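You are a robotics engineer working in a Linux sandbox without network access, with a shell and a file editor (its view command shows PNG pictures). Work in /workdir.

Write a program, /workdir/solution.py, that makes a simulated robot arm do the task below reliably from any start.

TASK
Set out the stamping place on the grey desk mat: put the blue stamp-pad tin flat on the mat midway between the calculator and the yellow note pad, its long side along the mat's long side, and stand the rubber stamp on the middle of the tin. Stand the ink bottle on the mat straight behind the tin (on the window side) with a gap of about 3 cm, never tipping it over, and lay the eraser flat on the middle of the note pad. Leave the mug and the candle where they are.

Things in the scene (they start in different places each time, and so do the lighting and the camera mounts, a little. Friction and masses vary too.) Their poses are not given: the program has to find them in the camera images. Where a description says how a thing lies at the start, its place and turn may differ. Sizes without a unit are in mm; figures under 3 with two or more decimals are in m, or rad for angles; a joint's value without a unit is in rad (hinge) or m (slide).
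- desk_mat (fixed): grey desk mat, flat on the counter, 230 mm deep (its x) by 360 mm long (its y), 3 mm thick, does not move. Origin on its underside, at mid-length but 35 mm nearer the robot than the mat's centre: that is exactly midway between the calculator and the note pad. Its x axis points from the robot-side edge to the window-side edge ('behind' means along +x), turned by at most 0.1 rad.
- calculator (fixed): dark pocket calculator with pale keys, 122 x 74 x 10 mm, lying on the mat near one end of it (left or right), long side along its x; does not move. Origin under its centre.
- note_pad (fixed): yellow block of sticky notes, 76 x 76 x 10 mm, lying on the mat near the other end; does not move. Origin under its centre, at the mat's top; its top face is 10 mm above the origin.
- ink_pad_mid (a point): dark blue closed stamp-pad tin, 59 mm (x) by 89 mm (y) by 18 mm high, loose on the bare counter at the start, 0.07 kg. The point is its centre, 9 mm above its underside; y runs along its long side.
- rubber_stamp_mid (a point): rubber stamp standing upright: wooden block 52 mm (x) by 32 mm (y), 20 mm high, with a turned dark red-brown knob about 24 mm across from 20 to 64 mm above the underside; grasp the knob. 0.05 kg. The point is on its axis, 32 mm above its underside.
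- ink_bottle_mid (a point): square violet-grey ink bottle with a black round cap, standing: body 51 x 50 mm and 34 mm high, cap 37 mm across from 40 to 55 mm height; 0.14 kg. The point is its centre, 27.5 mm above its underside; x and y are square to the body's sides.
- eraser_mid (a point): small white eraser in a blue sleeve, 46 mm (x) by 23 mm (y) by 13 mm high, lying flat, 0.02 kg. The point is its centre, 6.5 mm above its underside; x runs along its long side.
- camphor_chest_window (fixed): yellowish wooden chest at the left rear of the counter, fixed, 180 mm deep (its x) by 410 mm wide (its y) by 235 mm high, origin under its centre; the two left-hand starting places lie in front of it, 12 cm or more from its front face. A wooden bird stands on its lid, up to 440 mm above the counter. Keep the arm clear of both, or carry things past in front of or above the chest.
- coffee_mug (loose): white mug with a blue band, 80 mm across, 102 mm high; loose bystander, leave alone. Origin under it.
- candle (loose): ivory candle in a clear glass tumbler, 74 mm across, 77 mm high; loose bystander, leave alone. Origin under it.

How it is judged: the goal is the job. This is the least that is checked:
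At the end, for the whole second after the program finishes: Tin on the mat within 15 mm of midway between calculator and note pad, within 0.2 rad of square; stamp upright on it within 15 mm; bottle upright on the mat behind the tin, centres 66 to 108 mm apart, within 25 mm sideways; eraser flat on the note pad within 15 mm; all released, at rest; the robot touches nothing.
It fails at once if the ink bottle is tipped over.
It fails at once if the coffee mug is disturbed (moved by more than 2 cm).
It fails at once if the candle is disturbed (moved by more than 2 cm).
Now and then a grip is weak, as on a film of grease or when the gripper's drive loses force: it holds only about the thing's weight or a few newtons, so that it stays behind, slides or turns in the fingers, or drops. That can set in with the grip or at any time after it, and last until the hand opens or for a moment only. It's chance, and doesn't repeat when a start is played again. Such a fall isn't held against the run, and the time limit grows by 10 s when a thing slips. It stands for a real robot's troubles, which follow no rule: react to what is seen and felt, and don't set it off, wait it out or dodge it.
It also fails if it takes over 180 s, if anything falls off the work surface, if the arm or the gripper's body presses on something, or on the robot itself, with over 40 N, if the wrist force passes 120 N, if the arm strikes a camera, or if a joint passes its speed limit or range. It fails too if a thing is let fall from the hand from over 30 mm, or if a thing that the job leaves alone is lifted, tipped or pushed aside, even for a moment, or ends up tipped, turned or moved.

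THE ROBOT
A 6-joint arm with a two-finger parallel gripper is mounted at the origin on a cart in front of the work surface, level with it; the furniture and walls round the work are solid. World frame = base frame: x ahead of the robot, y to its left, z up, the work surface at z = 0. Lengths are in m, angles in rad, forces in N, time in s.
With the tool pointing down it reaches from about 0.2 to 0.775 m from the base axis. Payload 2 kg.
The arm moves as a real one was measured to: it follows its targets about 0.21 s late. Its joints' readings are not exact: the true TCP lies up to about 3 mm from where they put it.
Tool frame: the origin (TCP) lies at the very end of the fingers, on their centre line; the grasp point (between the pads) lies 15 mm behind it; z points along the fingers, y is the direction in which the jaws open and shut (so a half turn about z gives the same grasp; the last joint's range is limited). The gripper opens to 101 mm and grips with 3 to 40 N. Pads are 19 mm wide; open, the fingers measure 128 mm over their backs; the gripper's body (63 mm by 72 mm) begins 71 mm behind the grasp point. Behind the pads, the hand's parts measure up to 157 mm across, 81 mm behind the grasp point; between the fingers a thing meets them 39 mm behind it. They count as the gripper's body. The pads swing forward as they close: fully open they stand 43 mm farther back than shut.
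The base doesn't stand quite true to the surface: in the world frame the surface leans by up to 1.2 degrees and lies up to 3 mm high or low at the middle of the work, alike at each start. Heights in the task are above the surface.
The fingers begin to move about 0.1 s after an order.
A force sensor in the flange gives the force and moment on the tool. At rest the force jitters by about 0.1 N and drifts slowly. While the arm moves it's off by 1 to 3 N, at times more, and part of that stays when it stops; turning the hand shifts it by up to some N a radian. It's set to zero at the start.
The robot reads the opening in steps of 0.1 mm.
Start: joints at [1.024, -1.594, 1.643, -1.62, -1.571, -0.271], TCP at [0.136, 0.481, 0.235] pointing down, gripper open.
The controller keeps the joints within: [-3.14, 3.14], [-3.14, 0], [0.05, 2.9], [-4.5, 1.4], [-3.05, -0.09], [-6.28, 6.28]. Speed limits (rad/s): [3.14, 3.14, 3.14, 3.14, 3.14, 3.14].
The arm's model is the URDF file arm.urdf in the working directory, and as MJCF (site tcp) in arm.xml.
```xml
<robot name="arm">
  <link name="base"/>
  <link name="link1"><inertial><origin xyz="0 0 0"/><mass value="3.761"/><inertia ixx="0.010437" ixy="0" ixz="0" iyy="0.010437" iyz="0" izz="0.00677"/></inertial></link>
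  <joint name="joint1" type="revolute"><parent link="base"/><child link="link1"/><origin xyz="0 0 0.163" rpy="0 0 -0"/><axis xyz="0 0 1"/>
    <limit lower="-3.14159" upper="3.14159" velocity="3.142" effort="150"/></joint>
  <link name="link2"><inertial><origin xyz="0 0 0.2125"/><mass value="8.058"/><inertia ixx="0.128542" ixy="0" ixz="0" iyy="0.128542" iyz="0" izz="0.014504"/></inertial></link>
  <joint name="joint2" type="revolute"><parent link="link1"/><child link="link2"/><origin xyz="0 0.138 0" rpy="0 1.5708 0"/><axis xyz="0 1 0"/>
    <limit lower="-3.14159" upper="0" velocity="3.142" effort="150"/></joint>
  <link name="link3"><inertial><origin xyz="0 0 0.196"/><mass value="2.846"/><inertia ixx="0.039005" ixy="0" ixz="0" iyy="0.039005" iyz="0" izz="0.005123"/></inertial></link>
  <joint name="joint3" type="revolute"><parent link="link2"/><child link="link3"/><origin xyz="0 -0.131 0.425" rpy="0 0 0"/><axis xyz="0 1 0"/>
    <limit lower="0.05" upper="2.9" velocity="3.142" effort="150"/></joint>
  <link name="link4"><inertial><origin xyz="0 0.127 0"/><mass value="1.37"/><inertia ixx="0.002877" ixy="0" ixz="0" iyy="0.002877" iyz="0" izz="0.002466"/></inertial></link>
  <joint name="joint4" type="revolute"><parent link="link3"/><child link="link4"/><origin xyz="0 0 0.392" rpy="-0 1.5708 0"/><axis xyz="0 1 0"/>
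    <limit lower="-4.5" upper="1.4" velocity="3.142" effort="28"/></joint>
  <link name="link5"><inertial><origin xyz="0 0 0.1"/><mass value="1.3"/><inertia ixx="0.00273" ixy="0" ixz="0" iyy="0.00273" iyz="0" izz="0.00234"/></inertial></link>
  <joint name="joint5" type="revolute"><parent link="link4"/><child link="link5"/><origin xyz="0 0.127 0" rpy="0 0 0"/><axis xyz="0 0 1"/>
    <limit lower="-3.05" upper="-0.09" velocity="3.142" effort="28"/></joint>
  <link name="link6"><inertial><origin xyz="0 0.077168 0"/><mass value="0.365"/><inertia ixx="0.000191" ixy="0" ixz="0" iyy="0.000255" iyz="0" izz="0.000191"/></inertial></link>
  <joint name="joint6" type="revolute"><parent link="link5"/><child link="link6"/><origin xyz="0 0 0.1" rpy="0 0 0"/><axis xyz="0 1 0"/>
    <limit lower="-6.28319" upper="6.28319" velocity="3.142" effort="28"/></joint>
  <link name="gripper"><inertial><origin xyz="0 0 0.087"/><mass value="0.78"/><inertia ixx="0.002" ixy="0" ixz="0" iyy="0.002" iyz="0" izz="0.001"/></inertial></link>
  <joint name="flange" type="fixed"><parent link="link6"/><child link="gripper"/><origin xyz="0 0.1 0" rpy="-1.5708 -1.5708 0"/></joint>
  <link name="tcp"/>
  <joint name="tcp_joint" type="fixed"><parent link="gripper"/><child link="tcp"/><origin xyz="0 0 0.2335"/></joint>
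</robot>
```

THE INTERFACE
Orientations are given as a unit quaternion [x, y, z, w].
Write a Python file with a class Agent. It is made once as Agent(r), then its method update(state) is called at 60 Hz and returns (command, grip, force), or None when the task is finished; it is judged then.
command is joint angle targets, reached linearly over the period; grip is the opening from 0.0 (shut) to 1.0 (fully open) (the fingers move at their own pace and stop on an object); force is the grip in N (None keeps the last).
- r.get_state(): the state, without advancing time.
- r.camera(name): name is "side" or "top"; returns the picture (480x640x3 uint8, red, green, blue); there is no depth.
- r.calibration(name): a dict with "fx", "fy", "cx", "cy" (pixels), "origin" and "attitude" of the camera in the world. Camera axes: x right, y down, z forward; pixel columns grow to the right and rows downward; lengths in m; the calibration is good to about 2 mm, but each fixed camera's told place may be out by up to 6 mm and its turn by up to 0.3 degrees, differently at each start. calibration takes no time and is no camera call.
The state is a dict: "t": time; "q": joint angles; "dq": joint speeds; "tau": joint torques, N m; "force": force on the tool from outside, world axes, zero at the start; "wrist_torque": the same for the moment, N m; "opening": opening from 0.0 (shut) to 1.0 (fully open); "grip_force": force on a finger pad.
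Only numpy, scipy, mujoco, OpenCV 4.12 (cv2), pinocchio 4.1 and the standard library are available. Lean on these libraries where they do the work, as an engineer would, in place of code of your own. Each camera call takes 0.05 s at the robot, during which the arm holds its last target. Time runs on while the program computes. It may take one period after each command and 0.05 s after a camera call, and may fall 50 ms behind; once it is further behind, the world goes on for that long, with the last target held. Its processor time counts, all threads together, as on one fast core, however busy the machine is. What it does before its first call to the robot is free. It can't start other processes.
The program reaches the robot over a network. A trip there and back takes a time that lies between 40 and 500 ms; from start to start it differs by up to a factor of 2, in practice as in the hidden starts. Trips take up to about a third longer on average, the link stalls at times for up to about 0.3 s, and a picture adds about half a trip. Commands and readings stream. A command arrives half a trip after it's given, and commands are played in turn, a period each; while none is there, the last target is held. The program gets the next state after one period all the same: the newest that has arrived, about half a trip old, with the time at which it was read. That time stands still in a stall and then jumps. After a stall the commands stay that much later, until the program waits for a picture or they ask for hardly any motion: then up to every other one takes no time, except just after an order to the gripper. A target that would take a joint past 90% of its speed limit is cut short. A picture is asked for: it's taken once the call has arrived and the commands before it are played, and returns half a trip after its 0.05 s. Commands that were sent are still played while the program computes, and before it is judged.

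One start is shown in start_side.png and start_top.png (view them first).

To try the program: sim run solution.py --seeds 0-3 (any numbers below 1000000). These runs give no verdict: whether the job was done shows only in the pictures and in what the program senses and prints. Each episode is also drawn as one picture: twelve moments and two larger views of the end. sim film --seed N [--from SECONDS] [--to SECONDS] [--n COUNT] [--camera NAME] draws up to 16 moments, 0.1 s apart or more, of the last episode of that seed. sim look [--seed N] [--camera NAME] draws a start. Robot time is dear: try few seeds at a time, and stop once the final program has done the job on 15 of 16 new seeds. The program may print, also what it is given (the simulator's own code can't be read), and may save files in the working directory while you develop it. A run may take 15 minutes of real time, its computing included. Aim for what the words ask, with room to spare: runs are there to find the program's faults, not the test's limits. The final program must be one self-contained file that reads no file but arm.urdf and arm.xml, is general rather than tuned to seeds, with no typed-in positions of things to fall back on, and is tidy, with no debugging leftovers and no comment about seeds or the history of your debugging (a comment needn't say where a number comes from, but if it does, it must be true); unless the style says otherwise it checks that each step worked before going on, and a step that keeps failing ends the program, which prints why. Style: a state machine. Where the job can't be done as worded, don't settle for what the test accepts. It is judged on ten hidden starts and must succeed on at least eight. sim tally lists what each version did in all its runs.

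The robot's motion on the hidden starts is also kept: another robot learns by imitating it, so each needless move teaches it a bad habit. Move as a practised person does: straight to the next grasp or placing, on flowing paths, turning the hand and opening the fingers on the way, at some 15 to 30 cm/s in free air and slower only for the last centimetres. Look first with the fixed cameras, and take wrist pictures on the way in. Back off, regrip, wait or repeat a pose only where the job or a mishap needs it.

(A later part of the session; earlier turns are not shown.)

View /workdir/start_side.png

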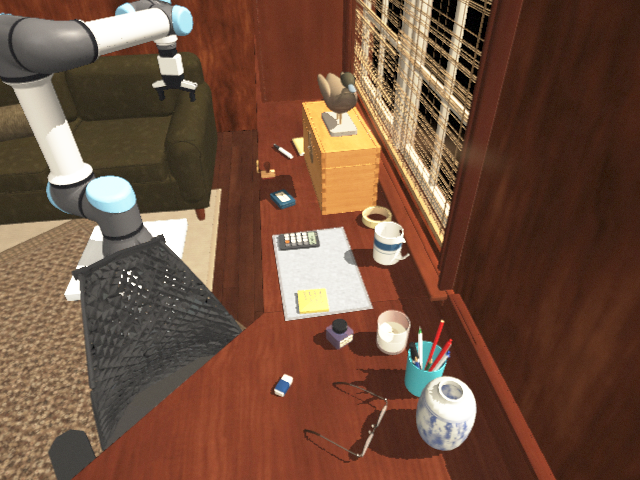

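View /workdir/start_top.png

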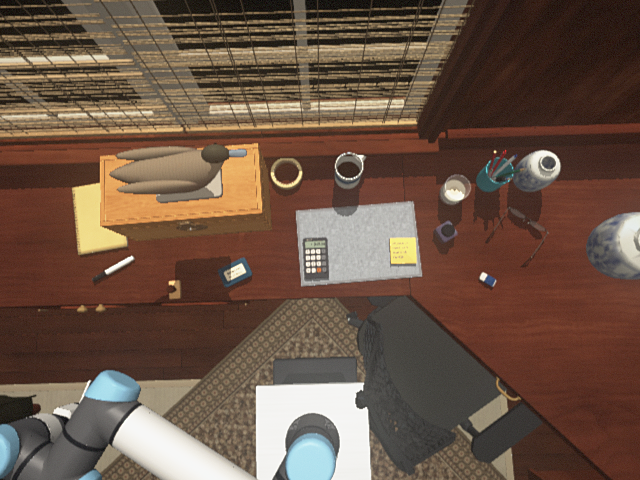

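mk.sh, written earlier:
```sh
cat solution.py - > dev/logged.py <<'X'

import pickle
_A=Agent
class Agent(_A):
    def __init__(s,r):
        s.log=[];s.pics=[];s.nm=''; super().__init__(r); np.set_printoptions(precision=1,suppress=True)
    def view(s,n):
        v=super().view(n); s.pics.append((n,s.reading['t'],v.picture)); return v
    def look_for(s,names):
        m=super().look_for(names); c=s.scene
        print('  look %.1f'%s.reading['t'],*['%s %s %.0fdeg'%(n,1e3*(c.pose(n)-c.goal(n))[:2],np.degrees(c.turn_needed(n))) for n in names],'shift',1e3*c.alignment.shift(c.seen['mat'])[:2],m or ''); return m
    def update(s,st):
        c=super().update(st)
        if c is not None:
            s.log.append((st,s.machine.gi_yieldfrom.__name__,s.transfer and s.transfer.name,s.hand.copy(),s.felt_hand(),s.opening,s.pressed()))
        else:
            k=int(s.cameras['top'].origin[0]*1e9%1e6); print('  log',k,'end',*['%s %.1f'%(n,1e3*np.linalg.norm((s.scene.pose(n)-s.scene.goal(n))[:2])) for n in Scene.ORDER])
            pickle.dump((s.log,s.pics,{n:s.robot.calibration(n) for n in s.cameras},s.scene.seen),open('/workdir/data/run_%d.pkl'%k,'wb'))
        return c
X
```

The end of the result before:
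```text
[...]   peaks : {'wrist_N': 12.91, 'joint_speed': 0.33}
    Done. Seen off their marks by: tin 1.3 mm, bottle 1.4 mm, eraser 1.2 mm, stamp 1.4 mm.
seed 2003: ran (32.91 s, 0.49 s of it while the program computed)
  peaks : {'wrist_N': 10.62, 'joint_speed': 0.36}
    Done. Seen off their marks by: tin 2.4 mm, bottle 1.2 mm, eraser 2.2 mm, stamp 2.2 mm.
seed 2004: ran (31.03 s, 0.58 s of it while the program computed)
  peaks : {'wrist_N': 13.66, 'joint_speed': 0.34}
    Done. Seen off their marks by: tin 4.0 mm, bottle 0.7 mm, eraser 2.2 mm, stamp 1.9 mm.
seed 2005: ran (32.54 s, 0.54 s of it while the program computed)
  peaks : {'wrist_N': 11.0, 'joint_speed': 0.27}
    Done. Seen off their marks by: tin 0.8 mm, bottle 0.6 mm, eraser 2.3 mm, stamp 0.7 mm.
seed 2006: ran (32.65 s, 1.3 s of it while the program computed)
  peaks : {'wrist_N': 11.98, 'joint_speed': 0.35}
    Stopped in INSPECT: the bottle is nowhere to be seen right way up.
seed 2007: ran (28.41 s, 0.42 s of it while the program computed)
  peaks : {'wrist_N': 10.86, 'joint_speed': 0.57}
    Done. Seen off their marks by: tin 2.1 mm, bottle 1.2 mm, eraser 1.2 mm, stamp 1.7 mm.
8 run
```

```bash
cd /workdir; cp pics/film_*_2006.png pics/b.png; sh dev/mk.sh; sim run dev/logged.py --seeds 2006 | tee dev/o.txt; k=$(awk '/ log /{print $2}' dev/o.txt); python dev/pv.py $k; python dev/replay.py $k
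```

View /workdir/pics/b.png

View /workdir/pics/a.png

```text
seed 2006: ran (32.63 s, 1.27 s of it while the program computed)
  peaks (forces smoothed over 0.04 s; joint_speed as a share of its limit): {'wrist_N': 11.97, 'joint_speed': 0.35}
  printed:
      look 10.5 tin [ 1.7 -4.2] -0deg shift [-9.5 -1.4] 
      look 16.5 bottle [ 0. -0.] 0deg shift [-9.5 -1.4] ['bottle']
      look 22.5 eraser [0.5 0.5] 0deg shift [-9.6 -1.3] 
      look 28.0 stamp [-1.8 -1.9] 0deg eraser [0.4 0.6] 0deg bottle [-0.6 -0.2] 0deg tin [ 2.4 -4. ] -0deg shift [-9.4 -1.5] ['bottle']
      look 29.3 stamp [-1.8 -2. ] 0deg eraser [0.5 0.6] 0deg bottle [-0.6 -0.2] 0deg tin [ 2.4 -4. ] -1deg shift [-9.4 -1.5] ['bottle']
      look 30.7 stamp [-1.8 -2. ] 0deg eraser [0.5 0.5] 0deg bottle [-0.6 -0.2] 0deg tin [ 2.4 -4. ] -1deg shift [-9.4 -1.5] ['bottle']
    Stopped in INSPECT: the bottle is nowhere to be seen right way up.
      log 934543 end tin 4.6 bottle 0.6 eraser 0.7 stamp 2.7
seed 2006 drawn, picture: /workdir/pics/film_65_2006.png
1 run
934543 stamp [69, 0, -6] [ 0.5 -6.2] eraser [65] [0.5 0.5] bottle [26, -1507, -1505, -7791] [ 0. -0.] tin [86] [ 2.3 -4. ]
```

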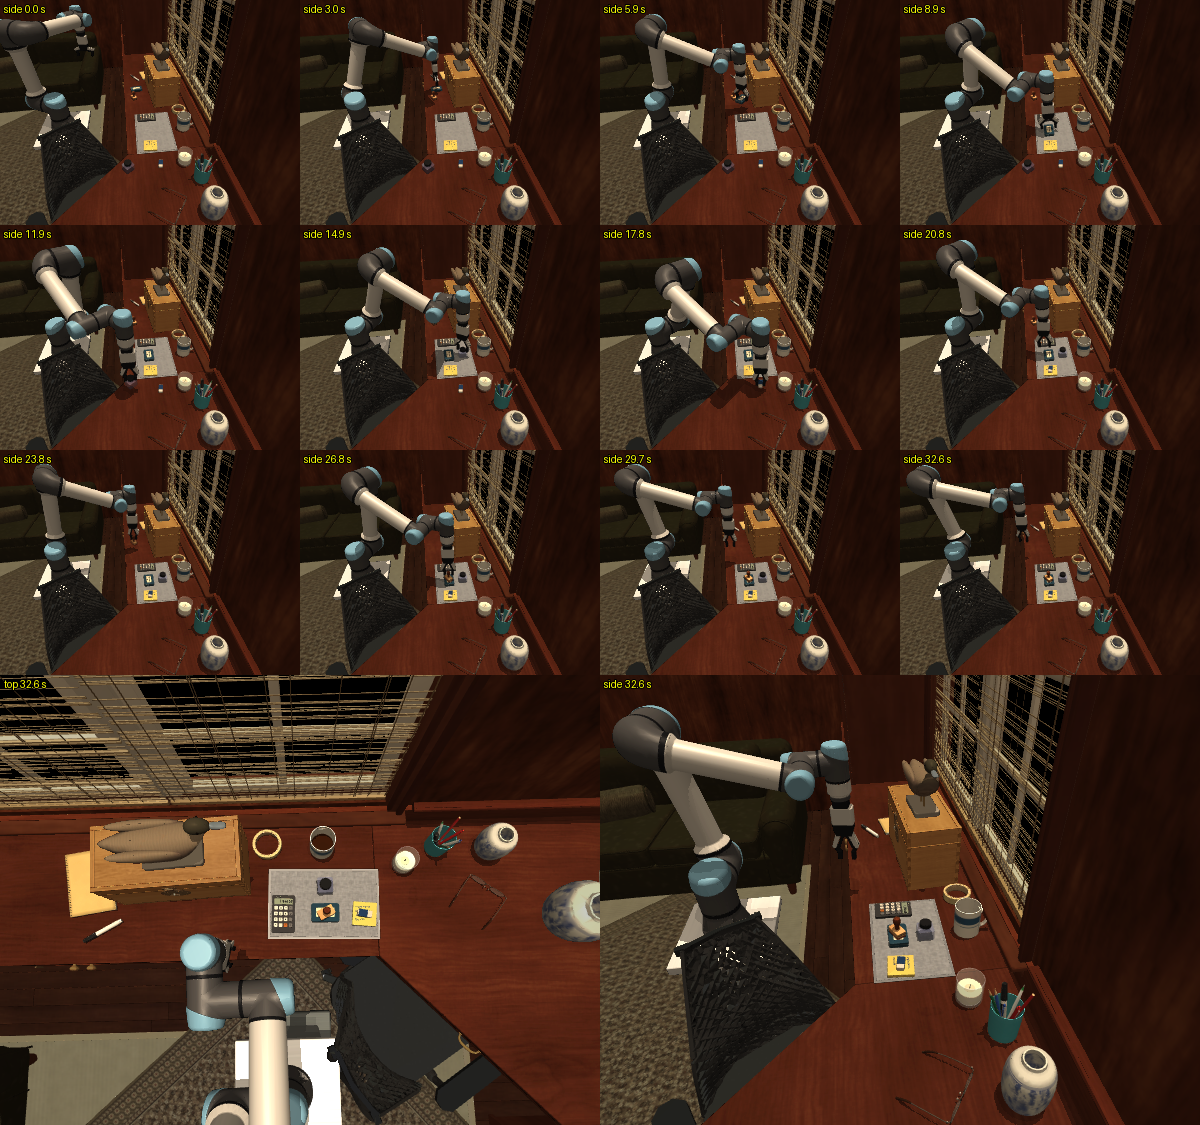

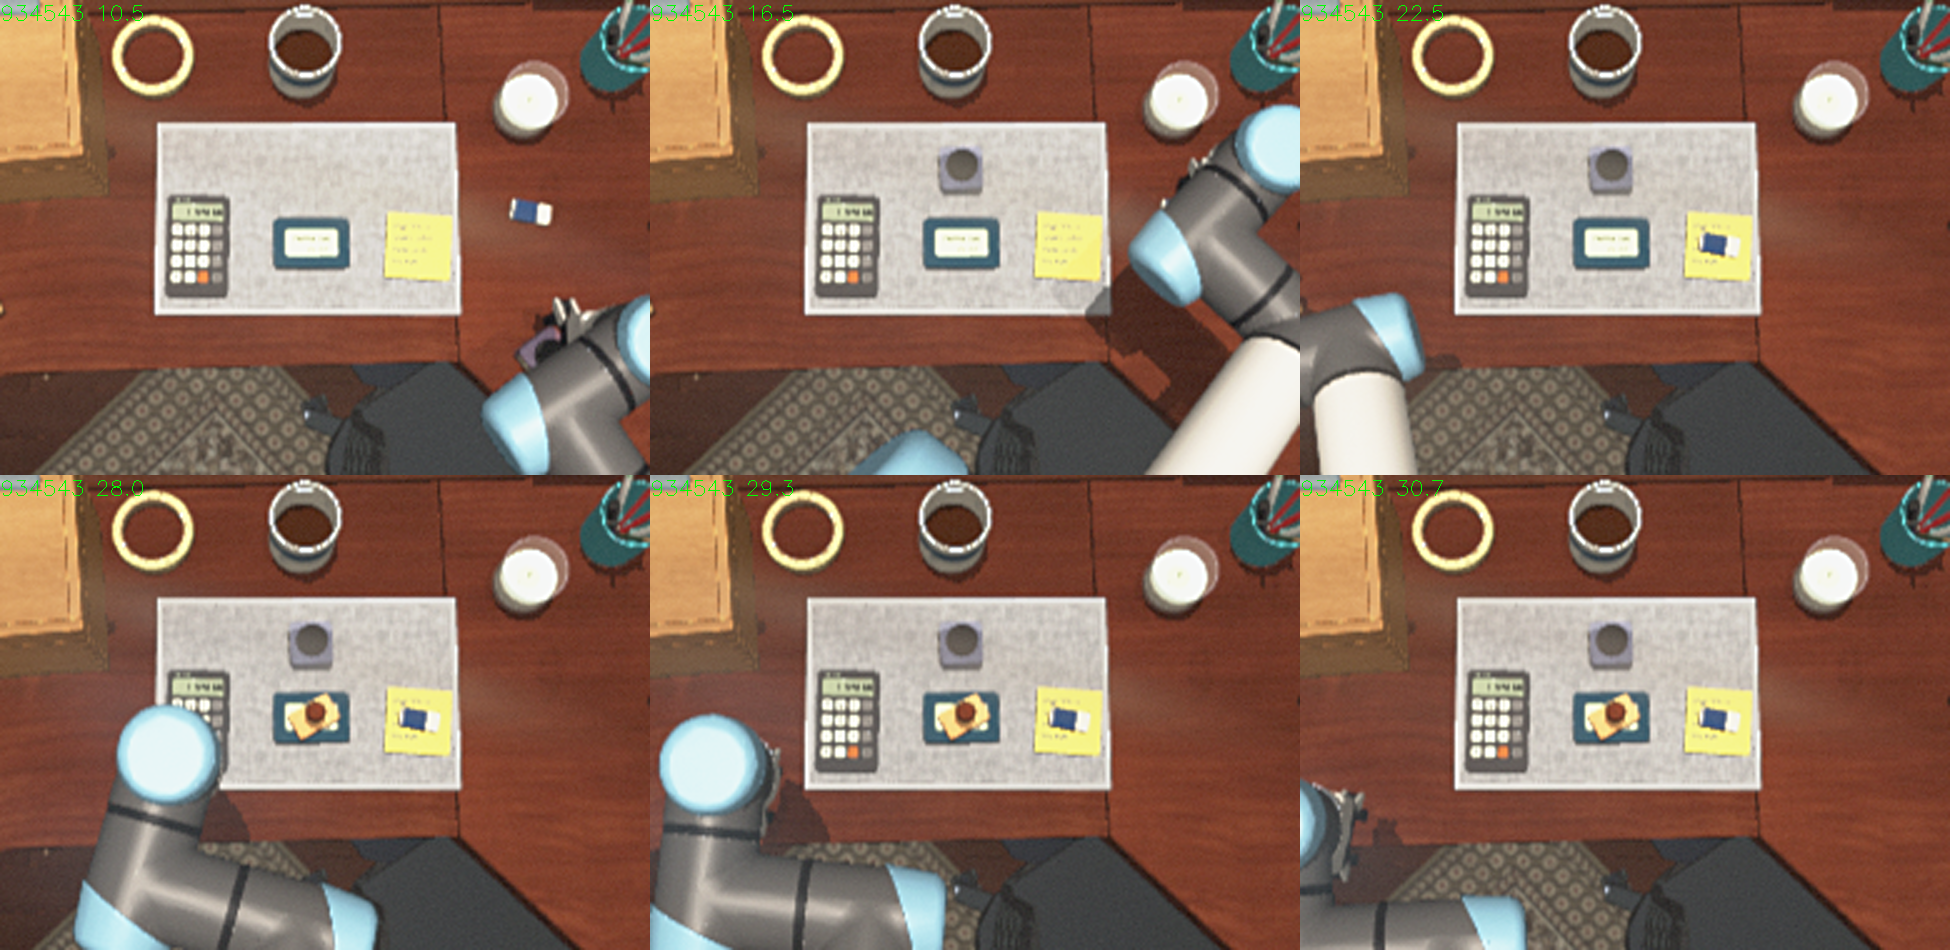

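```bash
cd /workdir; cp solution.py dev/v15.py; PYTHONPATH=dev python - <<'E'
from edlib import *
e=Ed()
e.rep('''    def adapt_colours(self, pose):''','''    def adapt_sheen(self, pose):
        """Whiten the colours if a glint lies on the thing; returns the score with them."""
        trials = []
        for sheen in (0, 20, 40):
            self.colours = np.minimum(self.usual_colours + sheen, 255)
            trials.append((self.score(pose), self.colours))
        score, self.colours = max(trials, key=lambda trial: trial[0])
        return score

    def adapt_colours(self, pose):''')
e.rep('prior @ self.usual_colours','prior @ self.colours')
e.rep('score = fine.score(pose)','score = fine.adapt_sheen(pose)')
e.rep('''Key(hues(240, 350, 0.08, 0, 170), 0.060, 0.034)], clearness=0.3),''','''Key(hues(240, 350, 0.08, 0, 170), 0.060, 0.034),
                     Key(greys(0.25, 0, 130), 0.037, 0.055)], clearness=0.3),''')
e.save()
E
python dev/replay.py 934543 12074 716051 846457 229443 828425 57455 | cut -c1-330
for i in $(seq 300 419); do f=$(sim look --seed $i --camera top | awk '{print $2}'); mv $f data/look/top_$i.png; done
python - <<'E'
s=open('dev/reg.py').read()
s=s[:s.index("for n in ('top','side'):\n    O=")]+s[s.index('sift=cv2'):s.index('T=[]\nfor s in')]+'''
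for s in range(300,420):
    im=cv2.imread(f'data/look/top_{s}.png')[...,::-1].copy()
    pickle.dump(dict(top=im,top_cal=cal(im,'top'),side=im*0+60,side_cal=D[0]['side_cal']),open(f'data/s{s}.pkl','wb'))
'''
exec(s)
E
python dev/margins.py & python dev/dry.py > dev/dry.txt & python dev/ch.py; wait; grep -c . dev/dry.txt; grep -E "Stop|At |p[67]|p10|/[123]|r[0-9]/|q6 [56]" dev/dry.txt
```

```text
934543 stamp [72, 14, 5] [ 0.5 -6.2] eraser [71] [0.5 0.5] bottle [84] [ 1.6 -4.2] tin [89] [ 2.4 -4. ]
12074 stamp [70, 5, -5] [ 2.  -2.7] eraser [73] [-0.6 -1.7] bottle [90] [ 1.  -3.4] tin [85] [ 1.8 -1.8]
716051 stamp [75, 8, 18] [-1.2 -7. ] eraser [78] [ 1.7 -0.6] bottle [94] [-3.7 -7.1] tin [90] [ 0.1 -5.3]
846457 stamp [73, -6, -11] [ 1.6 -1.4] eraser [75] [ 1.1 -2.2] bottle [93] [-0.3  0.9] tin [92] [ 1.5 -0.4]
229443 stamp [85, 10, 24] [-1.1 -0.2] eraser [77] [ 1.9 -1.5] bottle [90] [-0.4 -0.1] tin [87] [ 0.9 -0.2]
828425 stamp [-274, -299, -819, 64, 95, 69, -7778, -3967, -3905, -107, -52, -37, -11239, -6691, -7314, 27, -56, -124, -7362, -3839, -3620, -8429, -4944, -3625, -7793, -4246, -3473, -17223, -14417, -8187, 17, 18, 23, -99, -52, -32] [-69.6 204.3] eraser [79] [ 0.9 -0.1] bottle [91] [-0.9  3.1] tin [88] [0.3 3.2]
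57455 stamp [-137, -224, -253, -9652, -5353, -5165, -9685, -4749, -5284, 29, -65, -77, -6257, -2834, -2802, 60, 56, 70, -9733, -5869, -7687, -7463, -5179, -4177, 58, 10, 44, -7931, -6155, -7631, -32, -23, -5] [-108.  -67.] eraser [77] [ 0.2 -0.3] bottle [88] [ 1.3 -0.6] tin [80] [ 1.3 -0.6]
data/s358.pkl the tin is not to be seen
v15 {'mat': (0.88, -9.0), 'note pad': (0.74, -9.0), 'candle': (0.86, -9.0), 'mug': (0.54, 0.39), 'tin': (0.85, -9.0), 'bottle': (0.51, 0.02), 'eraser': (0.78, -9.0), 'stamp': (0.77, -0.59)}
data/s358.pkl the tin is not to be seen
solution {'mat': (0.88, -9.0), 'note pad': (0.77, -9.0), 'candle': (0.86, -9.0), 'mug': (0.62, 0.36), 'tin': (0.85, -9.0), 'bottle': (0.69, 0.37), 'eraser': (0.82, -9.0), 'stamp': (0.78, -0.07)}
[ 0.01212044 -0.00091034] [0.13314834 0.29119602]
127
6 27.9s v1.2 q6 2.0 cpu18 tin p13 r15/0 bot p13 r15/0 era p13 r15/2 sta p13 r15/0 
101 23.4s v1.4 q6 4.0 cpu17 tin p13 r15/0 bot p13 r15/0 era p13 r15/1 sta p13 r15/0 
123 26.4s v1.3 q6 3.2 cpu18 tin p10 r10/0 bot p13 r15/0 era p13 r15/0 sta p13 r15/0 
310 22.6s v1.1 q6 3.1 cpu18 tin p13 r15/0 bot p13 r15/0 era p13 r15/2 sta p13 r15/0 
315 24.1s v1.2 q6 2.6 cpu17 tin p13 r15/0 bot p13 r15/0 era p10 r11/0 sta p13 r15/0 
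316 27.2s v1.0 q6 2.4 cpu20 tin p10 r9/0 bot p13 r15/0 era p13 r15/0 sta p13 r15/0 
340 25.2s v1.7 q6 2.5 cpu18 tin p13 r15/2 bot p13 r15/0 era p13 r15/0 sta p13 r15/0 
356 24.4s v0.9 q6 2.5 cpu17 tin p13 r15/0 bot p13 r15/0 era p10 r12/0 sta p13 r15/0 
Traceback (most recent call last):
  File "/workdir/dev/ch.py", line 7, in <module>
    d=pickle.load(open(f'data/s{s}.pkl','rb')); sc=Scene(*[View(Camera(d[n+'_cal']),d[n]) for n in ('top','side')])
                                                   ~~~~~^^^^^^^^^^^^^^^^^^^^^^^^^^^^^^^^^^^^^^^^^^^^^^^^^^^^^^^^^^^
  File "/workdir/solution.py", line 479, in __init__
    raise JobFailed(f"the {name} is not to be seen")
solution.JobFailed: the tin is not to be seen
Traceback (most recent call last):
  File "/workdir/dev/dry.py", line 26, in <module>
    Q=np.array(Q); print(s,'%.1fs'%st['t'],'v%.1f'%(np.abs(np.diff(Q,axis=0)).max()*60),'q6 %.1f'%np.abs(Q[:,5]).max(),'cpu%.0f'%(1e3*max(cp[1:])),*out)
                                                    ~~~~~~~~~~~~~~~~~~~~~~~~~~~~~^^
ValueError: zero-size array to reduction operation maximum which has no identity
```

```bash
cd /workdir; sed -i 's/s1011/s358/; s/130:310,230:500/140:340,90:540/' dev/mug.py; python dev/mug.py 2>&1 | head -22; sed -i 's/^    Q=np.array(Q); print/    if not Q: print(s,*out); continue\n&/' dev/dry.py
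```

View /workdir/pics/a.png

```text
mat [ 0.574 -0.12 ] [ 0.575 -0.12 ] 0.92
note pad [0.535 0.009] [0.536 0.009] 0.94
candle [ 0.733 -0.411] [ 0.733 -0.414] 0.95
mug [ 0.76  -0.111] [ 0.762 -0.112] 0.73
tin [ 0.616 -0.354] [ 0.617 -0.353] -1.11
tin [0.475 0.03 ] [0.469 0.025] -1.35
tin [ 0.748 -0.108] [ 0.75  -0.103] -0.14
tin [0.511 0.555] [0.509 0.558] -0.45
tin [0.712 0.282] [0.726 0.291] -3.74
tin [ 0.616 -0.366] [ 0.621 -0.362] -1.16
tin [ 0.658 -0.267] [ 0.637 -0.257] -2.35
Traceback (most recent call last):
  File "/workdir/dev/mug.py", line 9, in <module>
    Scene(*[View(Camera(d[n+'_cal']),d[n]) for n in ('top','side')])
    ~~~~~^^^^^^^^^^^^^^^^^^^^^^^^^^^^^^^^^^^^^^^^^^^^^^^^^^^^^^^^^^^
  File "/workdir/solution.py", line 479, in __init__
    raise JobFailed(f"the {name} is not to be seen")
solution.JobFailed: the tin is not to be seen
```

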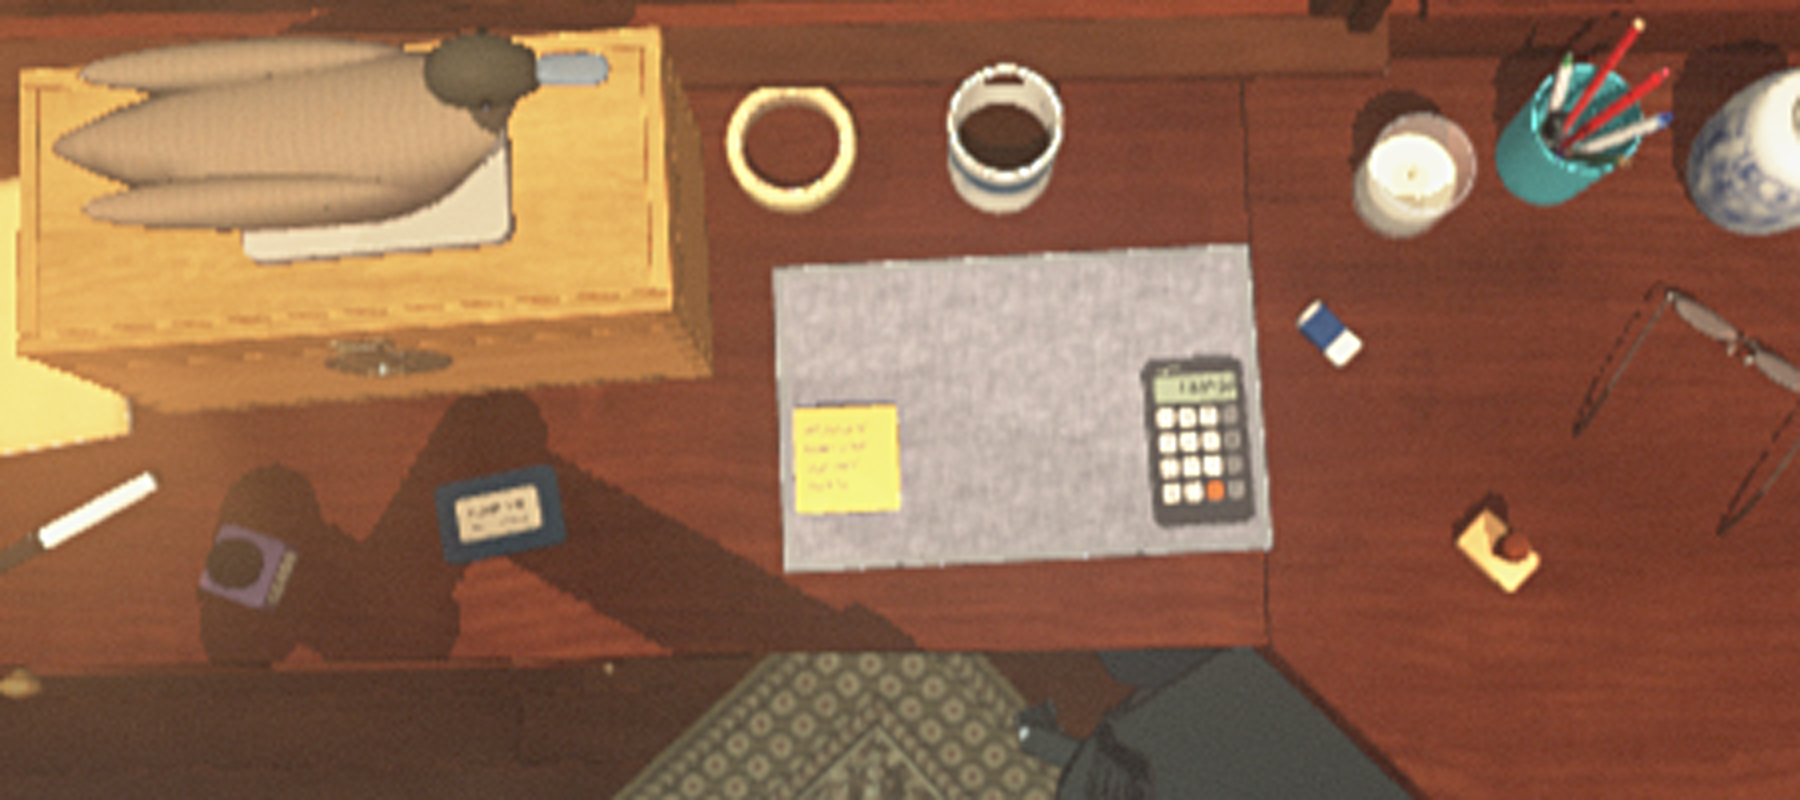

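```bash
cd /workdir; PYTHONPATH=dev python - <<'E'
from edlib import *
e=Ed()
e.rep('''Key(greys(0.3, 150), 0.055, 0.018)]),''','''Key(greys(0.3, 150), 0.055, 0.018), Key(greys(0.35), 0.085, 0.018)]),''')
e.rep('''Key(hues(180, 280, 0.12, 0, 180), 0.024, 0.013)]),''','''Key(hues(180, 280, 0.12, 0, 180), 0.024, 0.013),
                     Key(greys(0.35), 0.040, 0.013)]),''')
e.save()
E
cp solution.py dev/v15.py; sed -i 's/for S in (v15,solution)/for S in (solution,)/; $d' dev/margins.py
python dev/margins.py & python dev/dry.py > dev/dry.txt & python dev/ch.py; wait; grep -c . dev/dry.txt; grep -E "Stop|At |p[67]|/[123]|r[0-9]/|q6 [56]" dev/dry.txt; awk 'length>100' solution.py; sed -n 1,215p solution.py
```

```text
data/s358.pkl the bottle is not to be seen
solution {'mat': (0.88, -9.0), 'note pad': (0.77, -9.0), 'candle': (0.86, -9.0), 'mug': (0.62, 0.36), 'tin': (0.85, -9.0), 'bottle': (0.69, 0.37), 'eraser': (0.82, -9.0), 'stamp': (0.78, -0.07)}
190
6 27.9s v1.2 q6 2.0 cpu17 tin p13 r15/0 bot p13 r15/0 era p13 r15/2 sta p13 r15/0 
101 23.4s v1.4 q6 4.0 cpu17 tin p13 r15/0 bot p13 r15/0 era p13 r15/1 sta p13 r15/0 
310 22.6s v1.1 q6 3.1 cpu17 tin p13 r15/0 bot p13 r15/0 era p13 r15/2 sta p13 r15/0 
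316 27.2s v1.0 q6 2.4 cpu20 tin p10 r9/0 bot p13 r15/0 era p13 r15/0 sta p13 r15/0 
340 25.2s v1.7 q6 2.5 cpu17 tin p13 r15/2 bot p13 r15/0 era p13 r15/0 sta p13 r15/0 
358 Stopped in SURVEY: the bottle is not to be seen.
365 26.2s v1.0 q6 2.4 cpu16 tin p7 r7/0 bot p13 r15/0 era p13 r15/0 sta p13 r15/0 
"""Set out the stamping place: tin, ink bottle, eraser and stamp onto the desk mat.

Things are found by fitting small coloured solid models to the pictures. A state
machine (Agent) then moves them one by one and checks each step by touch and sight.

A thing's pose is (x, y, z of its underside, yaw). A hand pose is (x, y, z of the
TCP, direction of the jaws), always with the fingers pointing down.
"""
from dataclasses import dataclass
from enum import Enum, auto
from itertools import product
from typing import Callable

import cv2
import mujoco
import numpy as np
from scipy.interpolate import BSpline
from scipy.ndimage import distance_transform_edt, gaussian_filter1d
from scipy.optimize import least_squares
from scipy.spatial.transform import Rotation
from scipy.stats import theilslopes

cv2.setNumThreads(1)

RATE = 60
MM = 1e-3


class JobFailed(Exception):
    """The job cannot go on; the message says why."""


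# ---------------------------------------------------------------- geometry

def counter_height(xy):
    """Height of the slightly leaning counter as the arm reads it, measured by touch."""
    return np.polyval([0.0024, 0.00685, -0.0014], xy[..., 1])


def heading(angle):
    return np.array([np.cos(angle), np.sin(angle)])


def wrap(angle, period):
    return (angle + period / 2) % period - period / 2


def transform(points, pose):
    """Points given in the frame of a pose, or of each of many poses, in the world."""
    x, y, z, yaw = np.moveaxis(np.asarray(pose, float), -1, 0)[..., None]
    c, s = np.cos(yaw), np.sin(yaw)
    u, v, w = points.T
    return np.stack([x + c * u - s * v, y + s * u + c * v, z + w], -1)


def box(size_x, size_y, bottom, top, x=0):
    """Corners of a box given in mm."""
    return MM * np.array(list(product((x - size_x / 2, x + size_x / 2),
                                      (-size_y / 2, size_y / 2), (bottom, top))))


def turned(*rings):
    """Points on a round solid given as (diameter, height) rings in mm."""
    angles = np.linspace(0, 2 * np.pi, 12, endpoint=False)
    return MM * np.array([[*(d / 2 * heading(a)), z] for d, z in rings for a in angles])


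@dataclass
class Obstacle:
    """An upright prism, with rounded corners if radius is not zero."""
    pose: np.ndarray
    size: np.ndarray
    radius: float = 0.0

    @property
    def top(self):
        return self.pose[2] + self.size[2]

    def outline_distance(self, points):
        offset, yaw = points[..., :2] - self.pose[:2], self.pose[3]
        u = np.abs(offset @ heading(yaw)) - self.size[0] / 2 + self.radius
        v = np.abs(offset @ heading(yaw + np.pi / 2)) - self.size[1] / 2 + self.radius
        outside = np.hypot(np.maximum(u, 0), np.maximum(v, 0))
        return outside + np.minimum(np.maximum(u, v), 0) - self.radius

    def distance(self, points):
        return np.maximum(self.outline_distance(points), points[..., 2] - self.top)


# ---------------------------------------------------------------- the things

@dataclass
class Key:
    """A patch of telling colour that shows where to look for a thing."""
    test: Callable      # hue (degrees), saturation, value -> mask
    width: float
    height: float       # above the counter


@dataclass
class Model:
    """What a thing looks like."""
    size: np.ndarray    # bounding box
    period: float       # it looks the same after this turn; 0 if it is round
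    parts: list         # (points of a convex solid, colour), painted in this order
    keys: list
    clearness: float = 0.0  # how much of the ground shows through the first part
    in_a_row: bool = False  # the parts lie along x, so their order depends on the viewpoint

    def paint_order(self, pose, eye):
        backwards = self.in_a_row and (eye[:2] - pose[:2]) @ heading(pose[3]) < 0
        return range(len(self.parts))[::-1 if backwards else 1]

    def points(self, pose):
        return transform(np.vstack([points for points, _ in self.parts]), pose)

    def obstacle(self, pose):
        return Obstacle(pose, self.size, 0.0 if self.period else self.size[0] / 2)


def hues(low, high, saturation, darkest=0, brightest=255):
    return lambda h, s, v: ((h >= low) & (h <= high) & (s > saturation)
                            & (v >= darkest) & (v <= brightest))


def greys(saturation, darkest=0, brightest=255):
    return lambda h, s, v: (s < saturation) & (v >= darkest) & (v <= brightest)


def fallen_stamp(width, height, droop):
    """The stamp lying with its block over the origin and its knob drooping along +x."""
    parts = [(box(5, width, -height / 2, height / 2, -10), (175, 55, 45)),
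             (box(14, width, -height / 2, height / 2), PALE_WOOD),
             (turned((13, 7), (23, 37), (23, 45), (14, 51))[:, ::-1], (125, 52, 32))]
    tilt = Rotation.from_euler("y", droop)
    parts = [(tilt.apply(points) + [0, 0, MM * height / 2], colour) for points, colour in parts]
    return Model(MM * np.array([102, width, height]), 2 * np.pi, parts, [], in_a_row=True)


WHITE, PALE_WOOD = (240, 240, 225), (245, 205, 130)
FALLEN_STAMPS = ("stamp on side", "stamp on end")
MODELS = {
    "mat": Model(MM * np.array([230, 360, 3]), np.pi,
                 [(box(230, 360, 0, 3), (185, 180, 178))],
                 [Key(lambda *hsv: greys(0.25, 75)(*hsv) | hues(48, 70, 0.25)(*hsv), 0.36, 0.003)]),
    "chest": Model(MM * np.array([180, 410, 440]), np.pi,      # as high as the bird on it
                   [], [Key(hues(22, 46, 0.3), 0.41, 0.0)]),
    "note pad": Model(MM * np.array([76, 76, 10]), np.pi / 2,
                      [(box(76, 76, 0, 10), (245, 235, 115))],
                      [Key(hues(38, 70, 0.25, 100), 0.076, 0.013)]),
    "tin": Model(MM * np.array([59, 89, 18]), np.pi,
                 [(box(59, 89, 0, 18), (50, 88, 108)), (box(33, 60, 18, 18), WHITE)],
                 [Key(hues(150, 235, 0.12, 0, 170), 0.085, 0.018),
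                  Key(greys(0.3, 150), 0.055, 0.018), Key(greys(0.35), 0.085, 0.018)]),
    "bottle": Model(MM * np.array([51, 50, 55]), np.pi / 2,
                    [(box(51, 50, 0, 34), (66, 60, 91)),
                     (turned((37, 38), (37, 55)), (52, 49, 47))],
                    [Key(greys(0.25, 0, 85), 0.037, 0.055),
                     Key(hues(240, 350, 0.08, 0, 170), 0.060, 0.034),
                     Key(greys(0.25, 0, 130), 0.037, 0.055)], clearness=0.3),
    "eraser": Model(MM * np.array([46, 23, 13]), 2 * np.pi,
                    [(box(46, 23, 0, 13), WHITE), (box(26, 23.5, 0, 13, -5.5), (45, 72, 135))],
                    [Key(hues(210, 250, 0.28), 0.024, 0.013),
                     Key(hues(180, 280, 0.12, 0, 180), 0.024, 0.013),
                     Key(greys(0.35), 0.040, 0.013)]),
    "stamp": Model(MM * np.array([52, 32, 64]), np.pi,
                   [(box(52, 32, 6, 20), PALE_WOOD),
                    (turned((13, 20), (24, 50), (24, 58), (14, 64)), (105, 45, 32))],
                   [Key(hues(24, 58, 0.25, 110), 0.048, 0.020),
                    Key(hues(0, 24, 0.35), 0.024, 0.055)]),
    "stamp on side": fallen_stamp(52, 32, 0.12),
    "stamp on end": fallen_stamp(32, 52, 0.40),
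    "mug": Model(MM * np.array([80, 80, 102]), 0.0,
                 [(turned((80, 0), (80, 102)), (160, 160, 152)),
                  (turned((80, 50), (80, 102)), (70, 95, 115)),
                  (turned((80, 85), (80, 102)), (195, 195, 190)),
                  (turned((60, 82)), (75, 50, 35))],
                 [Key(greys(0.25, 70), 0.095, 0.070)]),
    "candle": Model(MM * np.array([74, 74, 77]), 0.0,
                    [(turned((74, 0), (74, 77)), (175, 135, 120)),
                     (turned((66, 6), (66, 50)), WHITE)],
                    [Key(greys(0.32, 140), 0.068, 0.045)]),
}
CALCULATOR_SIZE = MM * np.array([122, 74, 10])
FOOT_RADIUS = 0.0745    # of the robot's own base
REACH = 0.775


# ---------------------------------------------------------------- seeing

class Camera:
    """A pinhole camera with its calibration as told."""

    def __init__(self, calibration):
        self.origin = np.array(calibration["origin"])
        self.axes = Rotation.from_quat(calibration["attitude"]).as_matrix()
        self.focal = np.array([calibration["fx"], calibration["fy"]])
        self.centre = np.array([calibration["cx"], calibration["cy"]])

    def project(self, points):
        local = (points - self.origin) @ self.axes
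        return local[..., :2] / local[..., 2:] * self.focal + self.centre

    def sample(self, picture, points):
        """The colours seen at a 2-D grid of world points."""
        return cv2.remap(picture, self.project(points).astype(np.float32), None, cv2.INTER_LINEAR)

    def sensitivity(self, point):
        """How a point of known height moves in x and y with the camera's shift and turn."""
        ray = point - self.origin
        along_ray = np.c_[np.eye(2), -ray[:2] / ray[2]]
        return along_ray @ np.c_[np.eye(3), np.cross(np.eye(3), ray).T]


def coverage(corners, pixels):
Traceback (most recent call last):
  File "/workdir/dev/ch.py", line 7, in <module>
    d=pickle.load(open(f'data/s{s}.pkl','rb')); sc=Scene(*[View(Camera(d[n+'_cal']),d[n]) for n in ('top','side')])
                                                   ~~~~~^^^^^^^^^^^^^^^^^^^^^^^^^^^^^^^^^^^^^^^^^^^^^^^^^^^^^^^^^^^
  File "/workdir/solution.py", line 480, in __init__
    raise JobFailed(f"the {name} is not to be seen")
solution.JobFailed: the bottle is not to be seen
```

```bash
cd /workdir; python dev/mug.py 2>&1 | grep -E "^bottle"; python - <<'E'
import pickle; d=pickle.load(open('data/s358.pkl','rb'))['top']
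print(d[279:283,146:150].mean((0,1)), d[280:286,156:159].mean((0,1)), d[262:266,155:160].mean((0,1)))
E
PYTHONPATH=dev python - <<'E'
from edlib import *
e=Ed()
if 'greys(0.4, 0, 130)' not in e.s: e.rep('''Key(greys(0.25, 0, 130), 0.037, 0.055)], clearness''','''Key(greys(0.25, 0, 130), 0.037, 0.055),
                     Key(greys(0.4, 0, 130), 0.060, 0.034)], clearness''')
e.save()
E
python dev/mug.py 2>&1 | grep -E "^(bottle|eraser|stamp|solution)"
```

```text
bottle [ 0.337 -0.123] [ 0.336 -0.137] -1.16
bottle [0.481 0.222] [0.471 0.21 ] -0.26
bottle [0.469 0.279] [0.462 0.29 ] -0.65
bottle [0.523 0.228] [0.54  0.231] -0.78
bottle [0.52  0.282] [0.518 0.29 ] -0.06
bottle [ 0.22  -0.054] [ 0.219 -0.048] -1.53
bottle [0.22  0.039] [0.218 0.04 ] -1.28
bottle [ 0.337 -0.12 ] [ 0.331 -0.135] -1.19
bottle [ 0.49  -0.264] [ 0.494 -0.261] -0.06
bottle [ 0.487 -0.225] [ 0.492 -0.227] -0.81
bottle [0.457 0.42 ] [0.466 0.443] -0.08
bottle [ 0.22  -0.021] [ 0.218 -0.013] -1.18
[100.0625  74.125   55.125 ] [128.66666667 100.38888889 101.72222222] [112.05  73.9   49.95]
bottle [ 0.337 -0.123] [ 0.336 -0.137] -1.16
bottle [0.481 0.222] [0.471 0.21 ] -0.26
bottle [0.469 0.279] [0.462 0.29 ] -0.65
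bottle [0.523 0.228] [0.54  0.231] -0.78
bottle [0.52  0.282] [0.518 0.29 ] -0.06
bottle [ 0.22  -0.054] [ 0.219 -0.048] -1.53
bottle [0.22  0.039] [0.218 0.04 ] -1.28
bottle [ 0.337 -0.12 ] [ 0.331 -0.135] -1.19
bottle [ 0.49  -0.264] [ 0.494 -0.261] -0.06
bottle [ 0.487 -0.225] [ 0.492 -0.227] -0.81
bottle [0.457 0.42 ] [0.466 0.443] -0.08
bottle [ 0.22  -0.021] [ 0.218 -0.013] -1.18
bottle [0.463 0.432] [0.466 0.443] 0.24
bottle [0.499 0.234] [0.506 0.223] -0.83
bottle [ 0.499 -0.252] [ 0.493 -0.261] -0.2
bottle [0.496 0.297] [0.491 0.305] -0.6
bottle [ 0.748 -0.111] [ 0.764 -0.114] 0.3
bottle [ 0.625 -0.348] [ 0.632 -0.362] 0.21
solution.JobFailed: the bottle is not to be seen
```

```bash
cd /workdir; cp dev/v15.py solution.py; grep -c 'greys(0.4, 0, 130)' solution.py; grep -c 'greys(0.35)' solution.py; md5sum solution.py; sim run solution.py --seeds 3000-3007 | tee dev/f1.txt | grep -vE "drawn|printed:" | sed 's/(forces smoothed.*limit)//'
```

```text
0
2
91ab74ee1fad8c58a4540a9a79854b6f  solution.py
seed 3000: ran (30.43 s, 0.47 s of it while the program computed)
  peaks : {'wrist_N': 11.35, 'joint_speed': 0.46}
    Done. Seen off their marks by: tin 3.3 mm, bottle 2.6 mm, eraser 1.1 mm, stamp 2.1 mm.
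seed 3001: ran (30.19 s, 0.44 s of it while the program computed)
  peaks : {'wrist_N': 12.91, 'joint_speed': 0.62}
    Done. Seen off their marks by: tin 1.5 mm, bottle 1.6 mm, eraser 2.3 mm, stamp 1.0 mm.
seed 3002: ran (37.66 s, 0.62 s of it while the program computed)
  peaks : {'wrist_N': 26.32, 'joint_speed': 0.49}
    At 17.2 s the grip on the eraser gave way.
    Done. Seen off their marks by: tin 1.1 mm, bottle 1.1 mm, eraser 1.3 mm, stamp 3.0 mm.
seed 3003: ran (32.45 s, 0.42 s of it while the program computed)
  peaks : {'wrist_N': 11.77, 'joint_speed': 0.57}
    Done. Seen off their marks by: tin 2.4 mm, bottle 1.1 mm, eraser 2.2 mm, stamp 3.6 mm.
seed 3004: ran (38.43 s, 0.68 s of it while the program computed)
  peaks : {'wrist_N': 10.56, 'joint_speed': 0.34}
    At 12.2 s the grip on the bottle gave way.
    Done. Seen off their marks by: tin 0.9 mm, bottle 1.0 mm, eraser 0.8 mm, stamp 0.7 mm.
seed 3005: ran (42.78 s, 0.63 s of it while the program computed)
  peaks : {'wrist_N': 10.45, 'joint_speed': 0.27}
    At 19.6 s the grip on the eraser gave way.
    Done. Seen off their marks by: tin 0.8 mm, bottle 2.9 mm, eraser 0.6 mm, stamp 2.8 mm.
seed 3006: ran (43.0 s, 0.66 s of it while the program computed)
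  peaks : {'wrist_N': 42.56, 'joint_speed': 0.31}
    At 28.2 s the grip on the stamp gave way.
    Done. Seen off their marks by: tin 0.9 mm, bottle 2.3 mm, eraser 2.5 mm, stamp 2.5 mm.
seed 3007: ran (30.4 s, 0.67 s of it while the program computed)
  peaks : {'wrist_N': 20.06, 'joint_speed': 0.28}
    At 23.3 s the grip on the stamp gave way.
    Done. Seen off their marks by: tin 0.9 mm, bottle 1.2 mm, eraser 0.5 mm, stamp 6.5 mm.
8 run
```

```bash
cd /workdir; sim run solution.py --seeds 3008-3015 | tee dev/f2.txt | grep -vE "drawn|printed:" | sed 's/(forces smoothed.*limit)//'; sim tally | tail -5; md5sum solution.py; python - <<'E'
import cv2,glob,numpy as np
T=[]
for s in range(3000,3016):
    f=sorted(glob.glob(f'pics/film_*_{s}.png'))
    if not f: continue
    im=cv2.imread(f[-1])
    t=np.hstack([im[825:965,250:460],im[860:1000,835:1005]]); t=cv2.resize(cv2.convertScaleAbs(t,alpha=1.4),None,fx=1.7,fy=1.7,interpolation=cv2.INTER_CUBIC); cv2.putText(t,str(s),(0,16),0,.6,(0,255,0)); T.append(t)
T+=[T[0]*0]*(-len(T)%3)
cv2.imwrite('pics/ends2.png',np.vstack([np.hstack(T[i:i+3]) for i in range(0,len(T),3)]))
E
```

View /workdir/pics/ends2.png

```text
seed 3008: ran (35.23 s, 0.67 s of it while the program computed)
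  peaks : {'wrist_N': 10.08, 'joint_speed': 0.27}
    At 4.3 s the grip on the tin gave way.
    Done. Seen off their marks by: tin 1.5 mm, bottle 1.6 mm, eraser 1.1 mm, stamp 1.1 mm.
seed 3009: ran (42.86 s, 0.74 s of it while the program computed)
  peaks : {'wrist_N': 48.34, 'joint_speed': 0.31}
    At 10.7 s the grip on the bottle gave way.
    At 18.3 s the grip on the bottle gave way.
    Done. Seen off their marks by: tin 4.0 mm, bottle 1.9 mm, eraser 1.9 mm, stamp 2.3 mm.
seed 3010: ran (30.76 s, 0.44 s of it while the program computed)
  peaks : {'wrist_N': 11.73, 'joint_speed': 0.61}
    Done. Seen off their marks by: tin 2.9 mm, bottle 1.7 mm, eraser 0.3 mm, stamp 0.4 mm.
seed 3011: ran (38.35 s, 0.69 s of it while the program computed)
  peaks : {'wrist_N': 19.54, 'joint_speed': 0.25}
    At 24.2 s the grip on the stamp gave way.
    Done. Seen off their marks by: tin 1.9 mm, bottle 1.3 mm, eraser 1.0 mm, stamp 0.9 mm.
seed 3012: ran (30.09 s, 0.48 s of it while the program computed)
  peaks : {'wrist_N': 12.83, 'joint_speed': 0.34}
    Done. Seen off their marks by: tin 3.1 mm, bottle 2.6 mm, eraser 1.7 mm, stamp 1.1 mm.
seed 3013: ran (31.81 s, 0.49 s of it while the program computed)
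  peaks : {'wrist_N': 12.6, 'joint_speed': 0.31}
    Done. Seen off their marks by: tin 3.4 mm, bottle 2.8 mm, eraser 0.8 mm, stamp 4.3 mm.
seed 3014: ran (30.24 s, 0.48 s of it while the program computed)
  peaks : {'wrist_N': 14.81, 'joint_speed': 0.49}
    Done. Seen off their marks by: tin 1.6 mm, bottle 1.2 mm, eraser 0.7 mm, stamp 1.7 mm.
seed 3015: ran (38.56 s, 0.93 s of it while the program computed)
  peaks : {'wrist_N': 37.54, 'joint_speed': 0.28}
    At 12.8 s the grip on the bottle gave way.
    Done. Seen off their marks by: tin 1.2 mm, bottle 1.4 mm, eraser 1.4 mm, stamp 3.6 mm.
8 run
version 14, dev/uptest.py: 2 runs, on seeds 2,130; peak wrist force 8 N, highest fall 14 mm, largest shift of a thing to be left alone 0 mm
version 15, solution.py: 16 runs, on seeds 1000-1015; peak wrist force 26 N, highest fall 0 mm, largest shift of a thing to be left alone 0 mm
version 16, solution.py: 8 runs, on seeds 2000-2007; peak wrist force 14 N, highest fall 0 mm, largest shift of a thing to be left alone 0 mm
version 17, dev/logged.py: 1 runs, on seeds 2006; peak wrist force 12 N, highest fall 0 mm, largest shift of a thing to be left alone 0 mm
version 18, solution.py as it stands: 16 runs, on seeds 3000-3015; peak wrist force 48 N, highest fall 0 mm, largest shift of a thing to be left alone 0 mm
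91ab74ee1fad8c58a4540a9a79854b6f  solution.py
```

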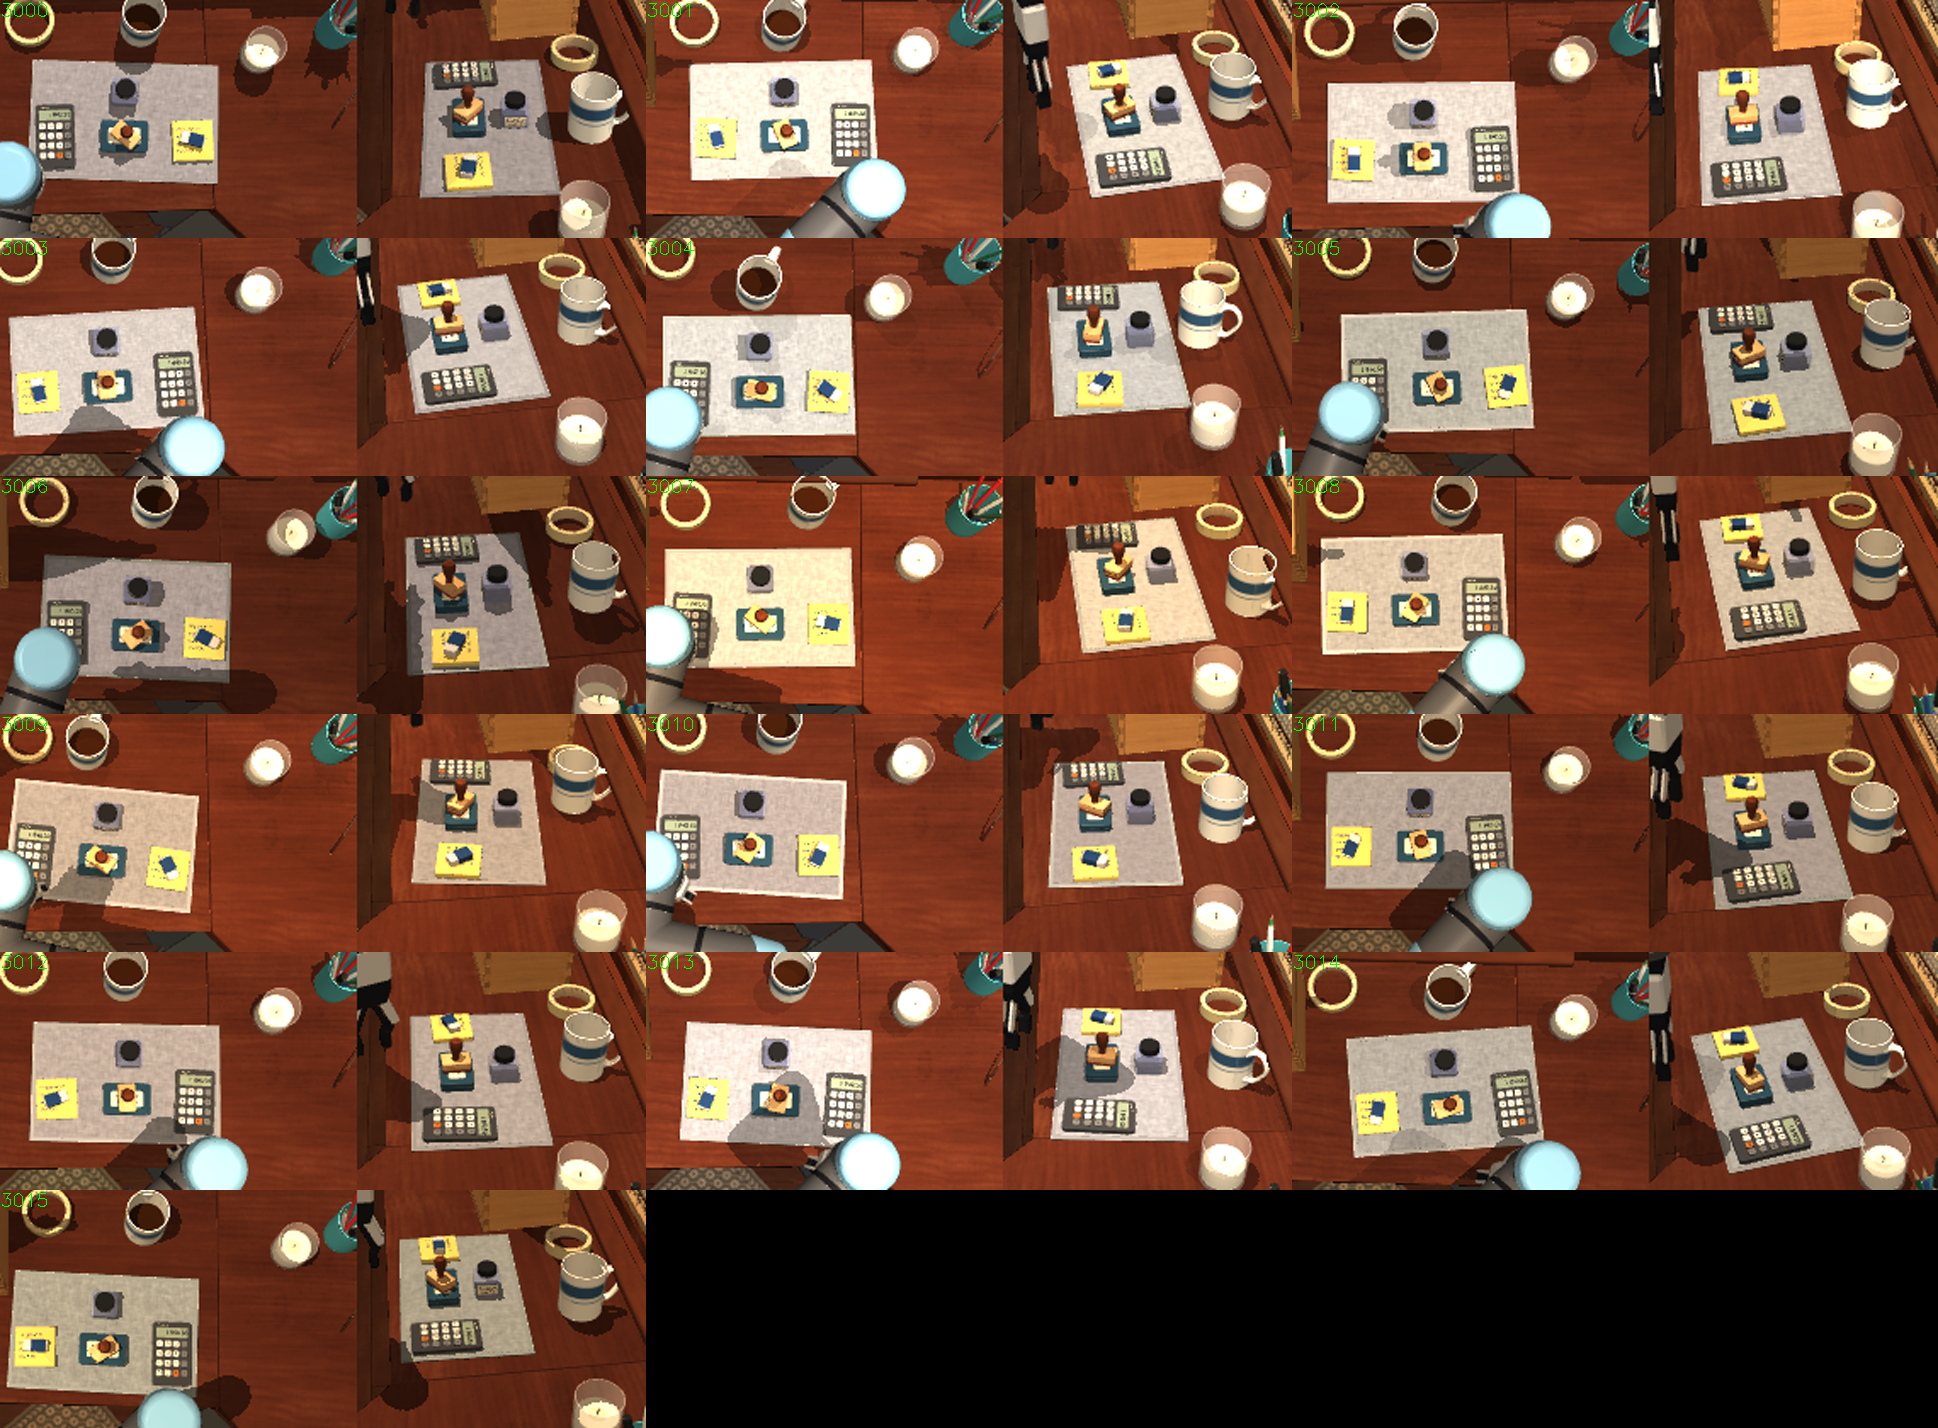

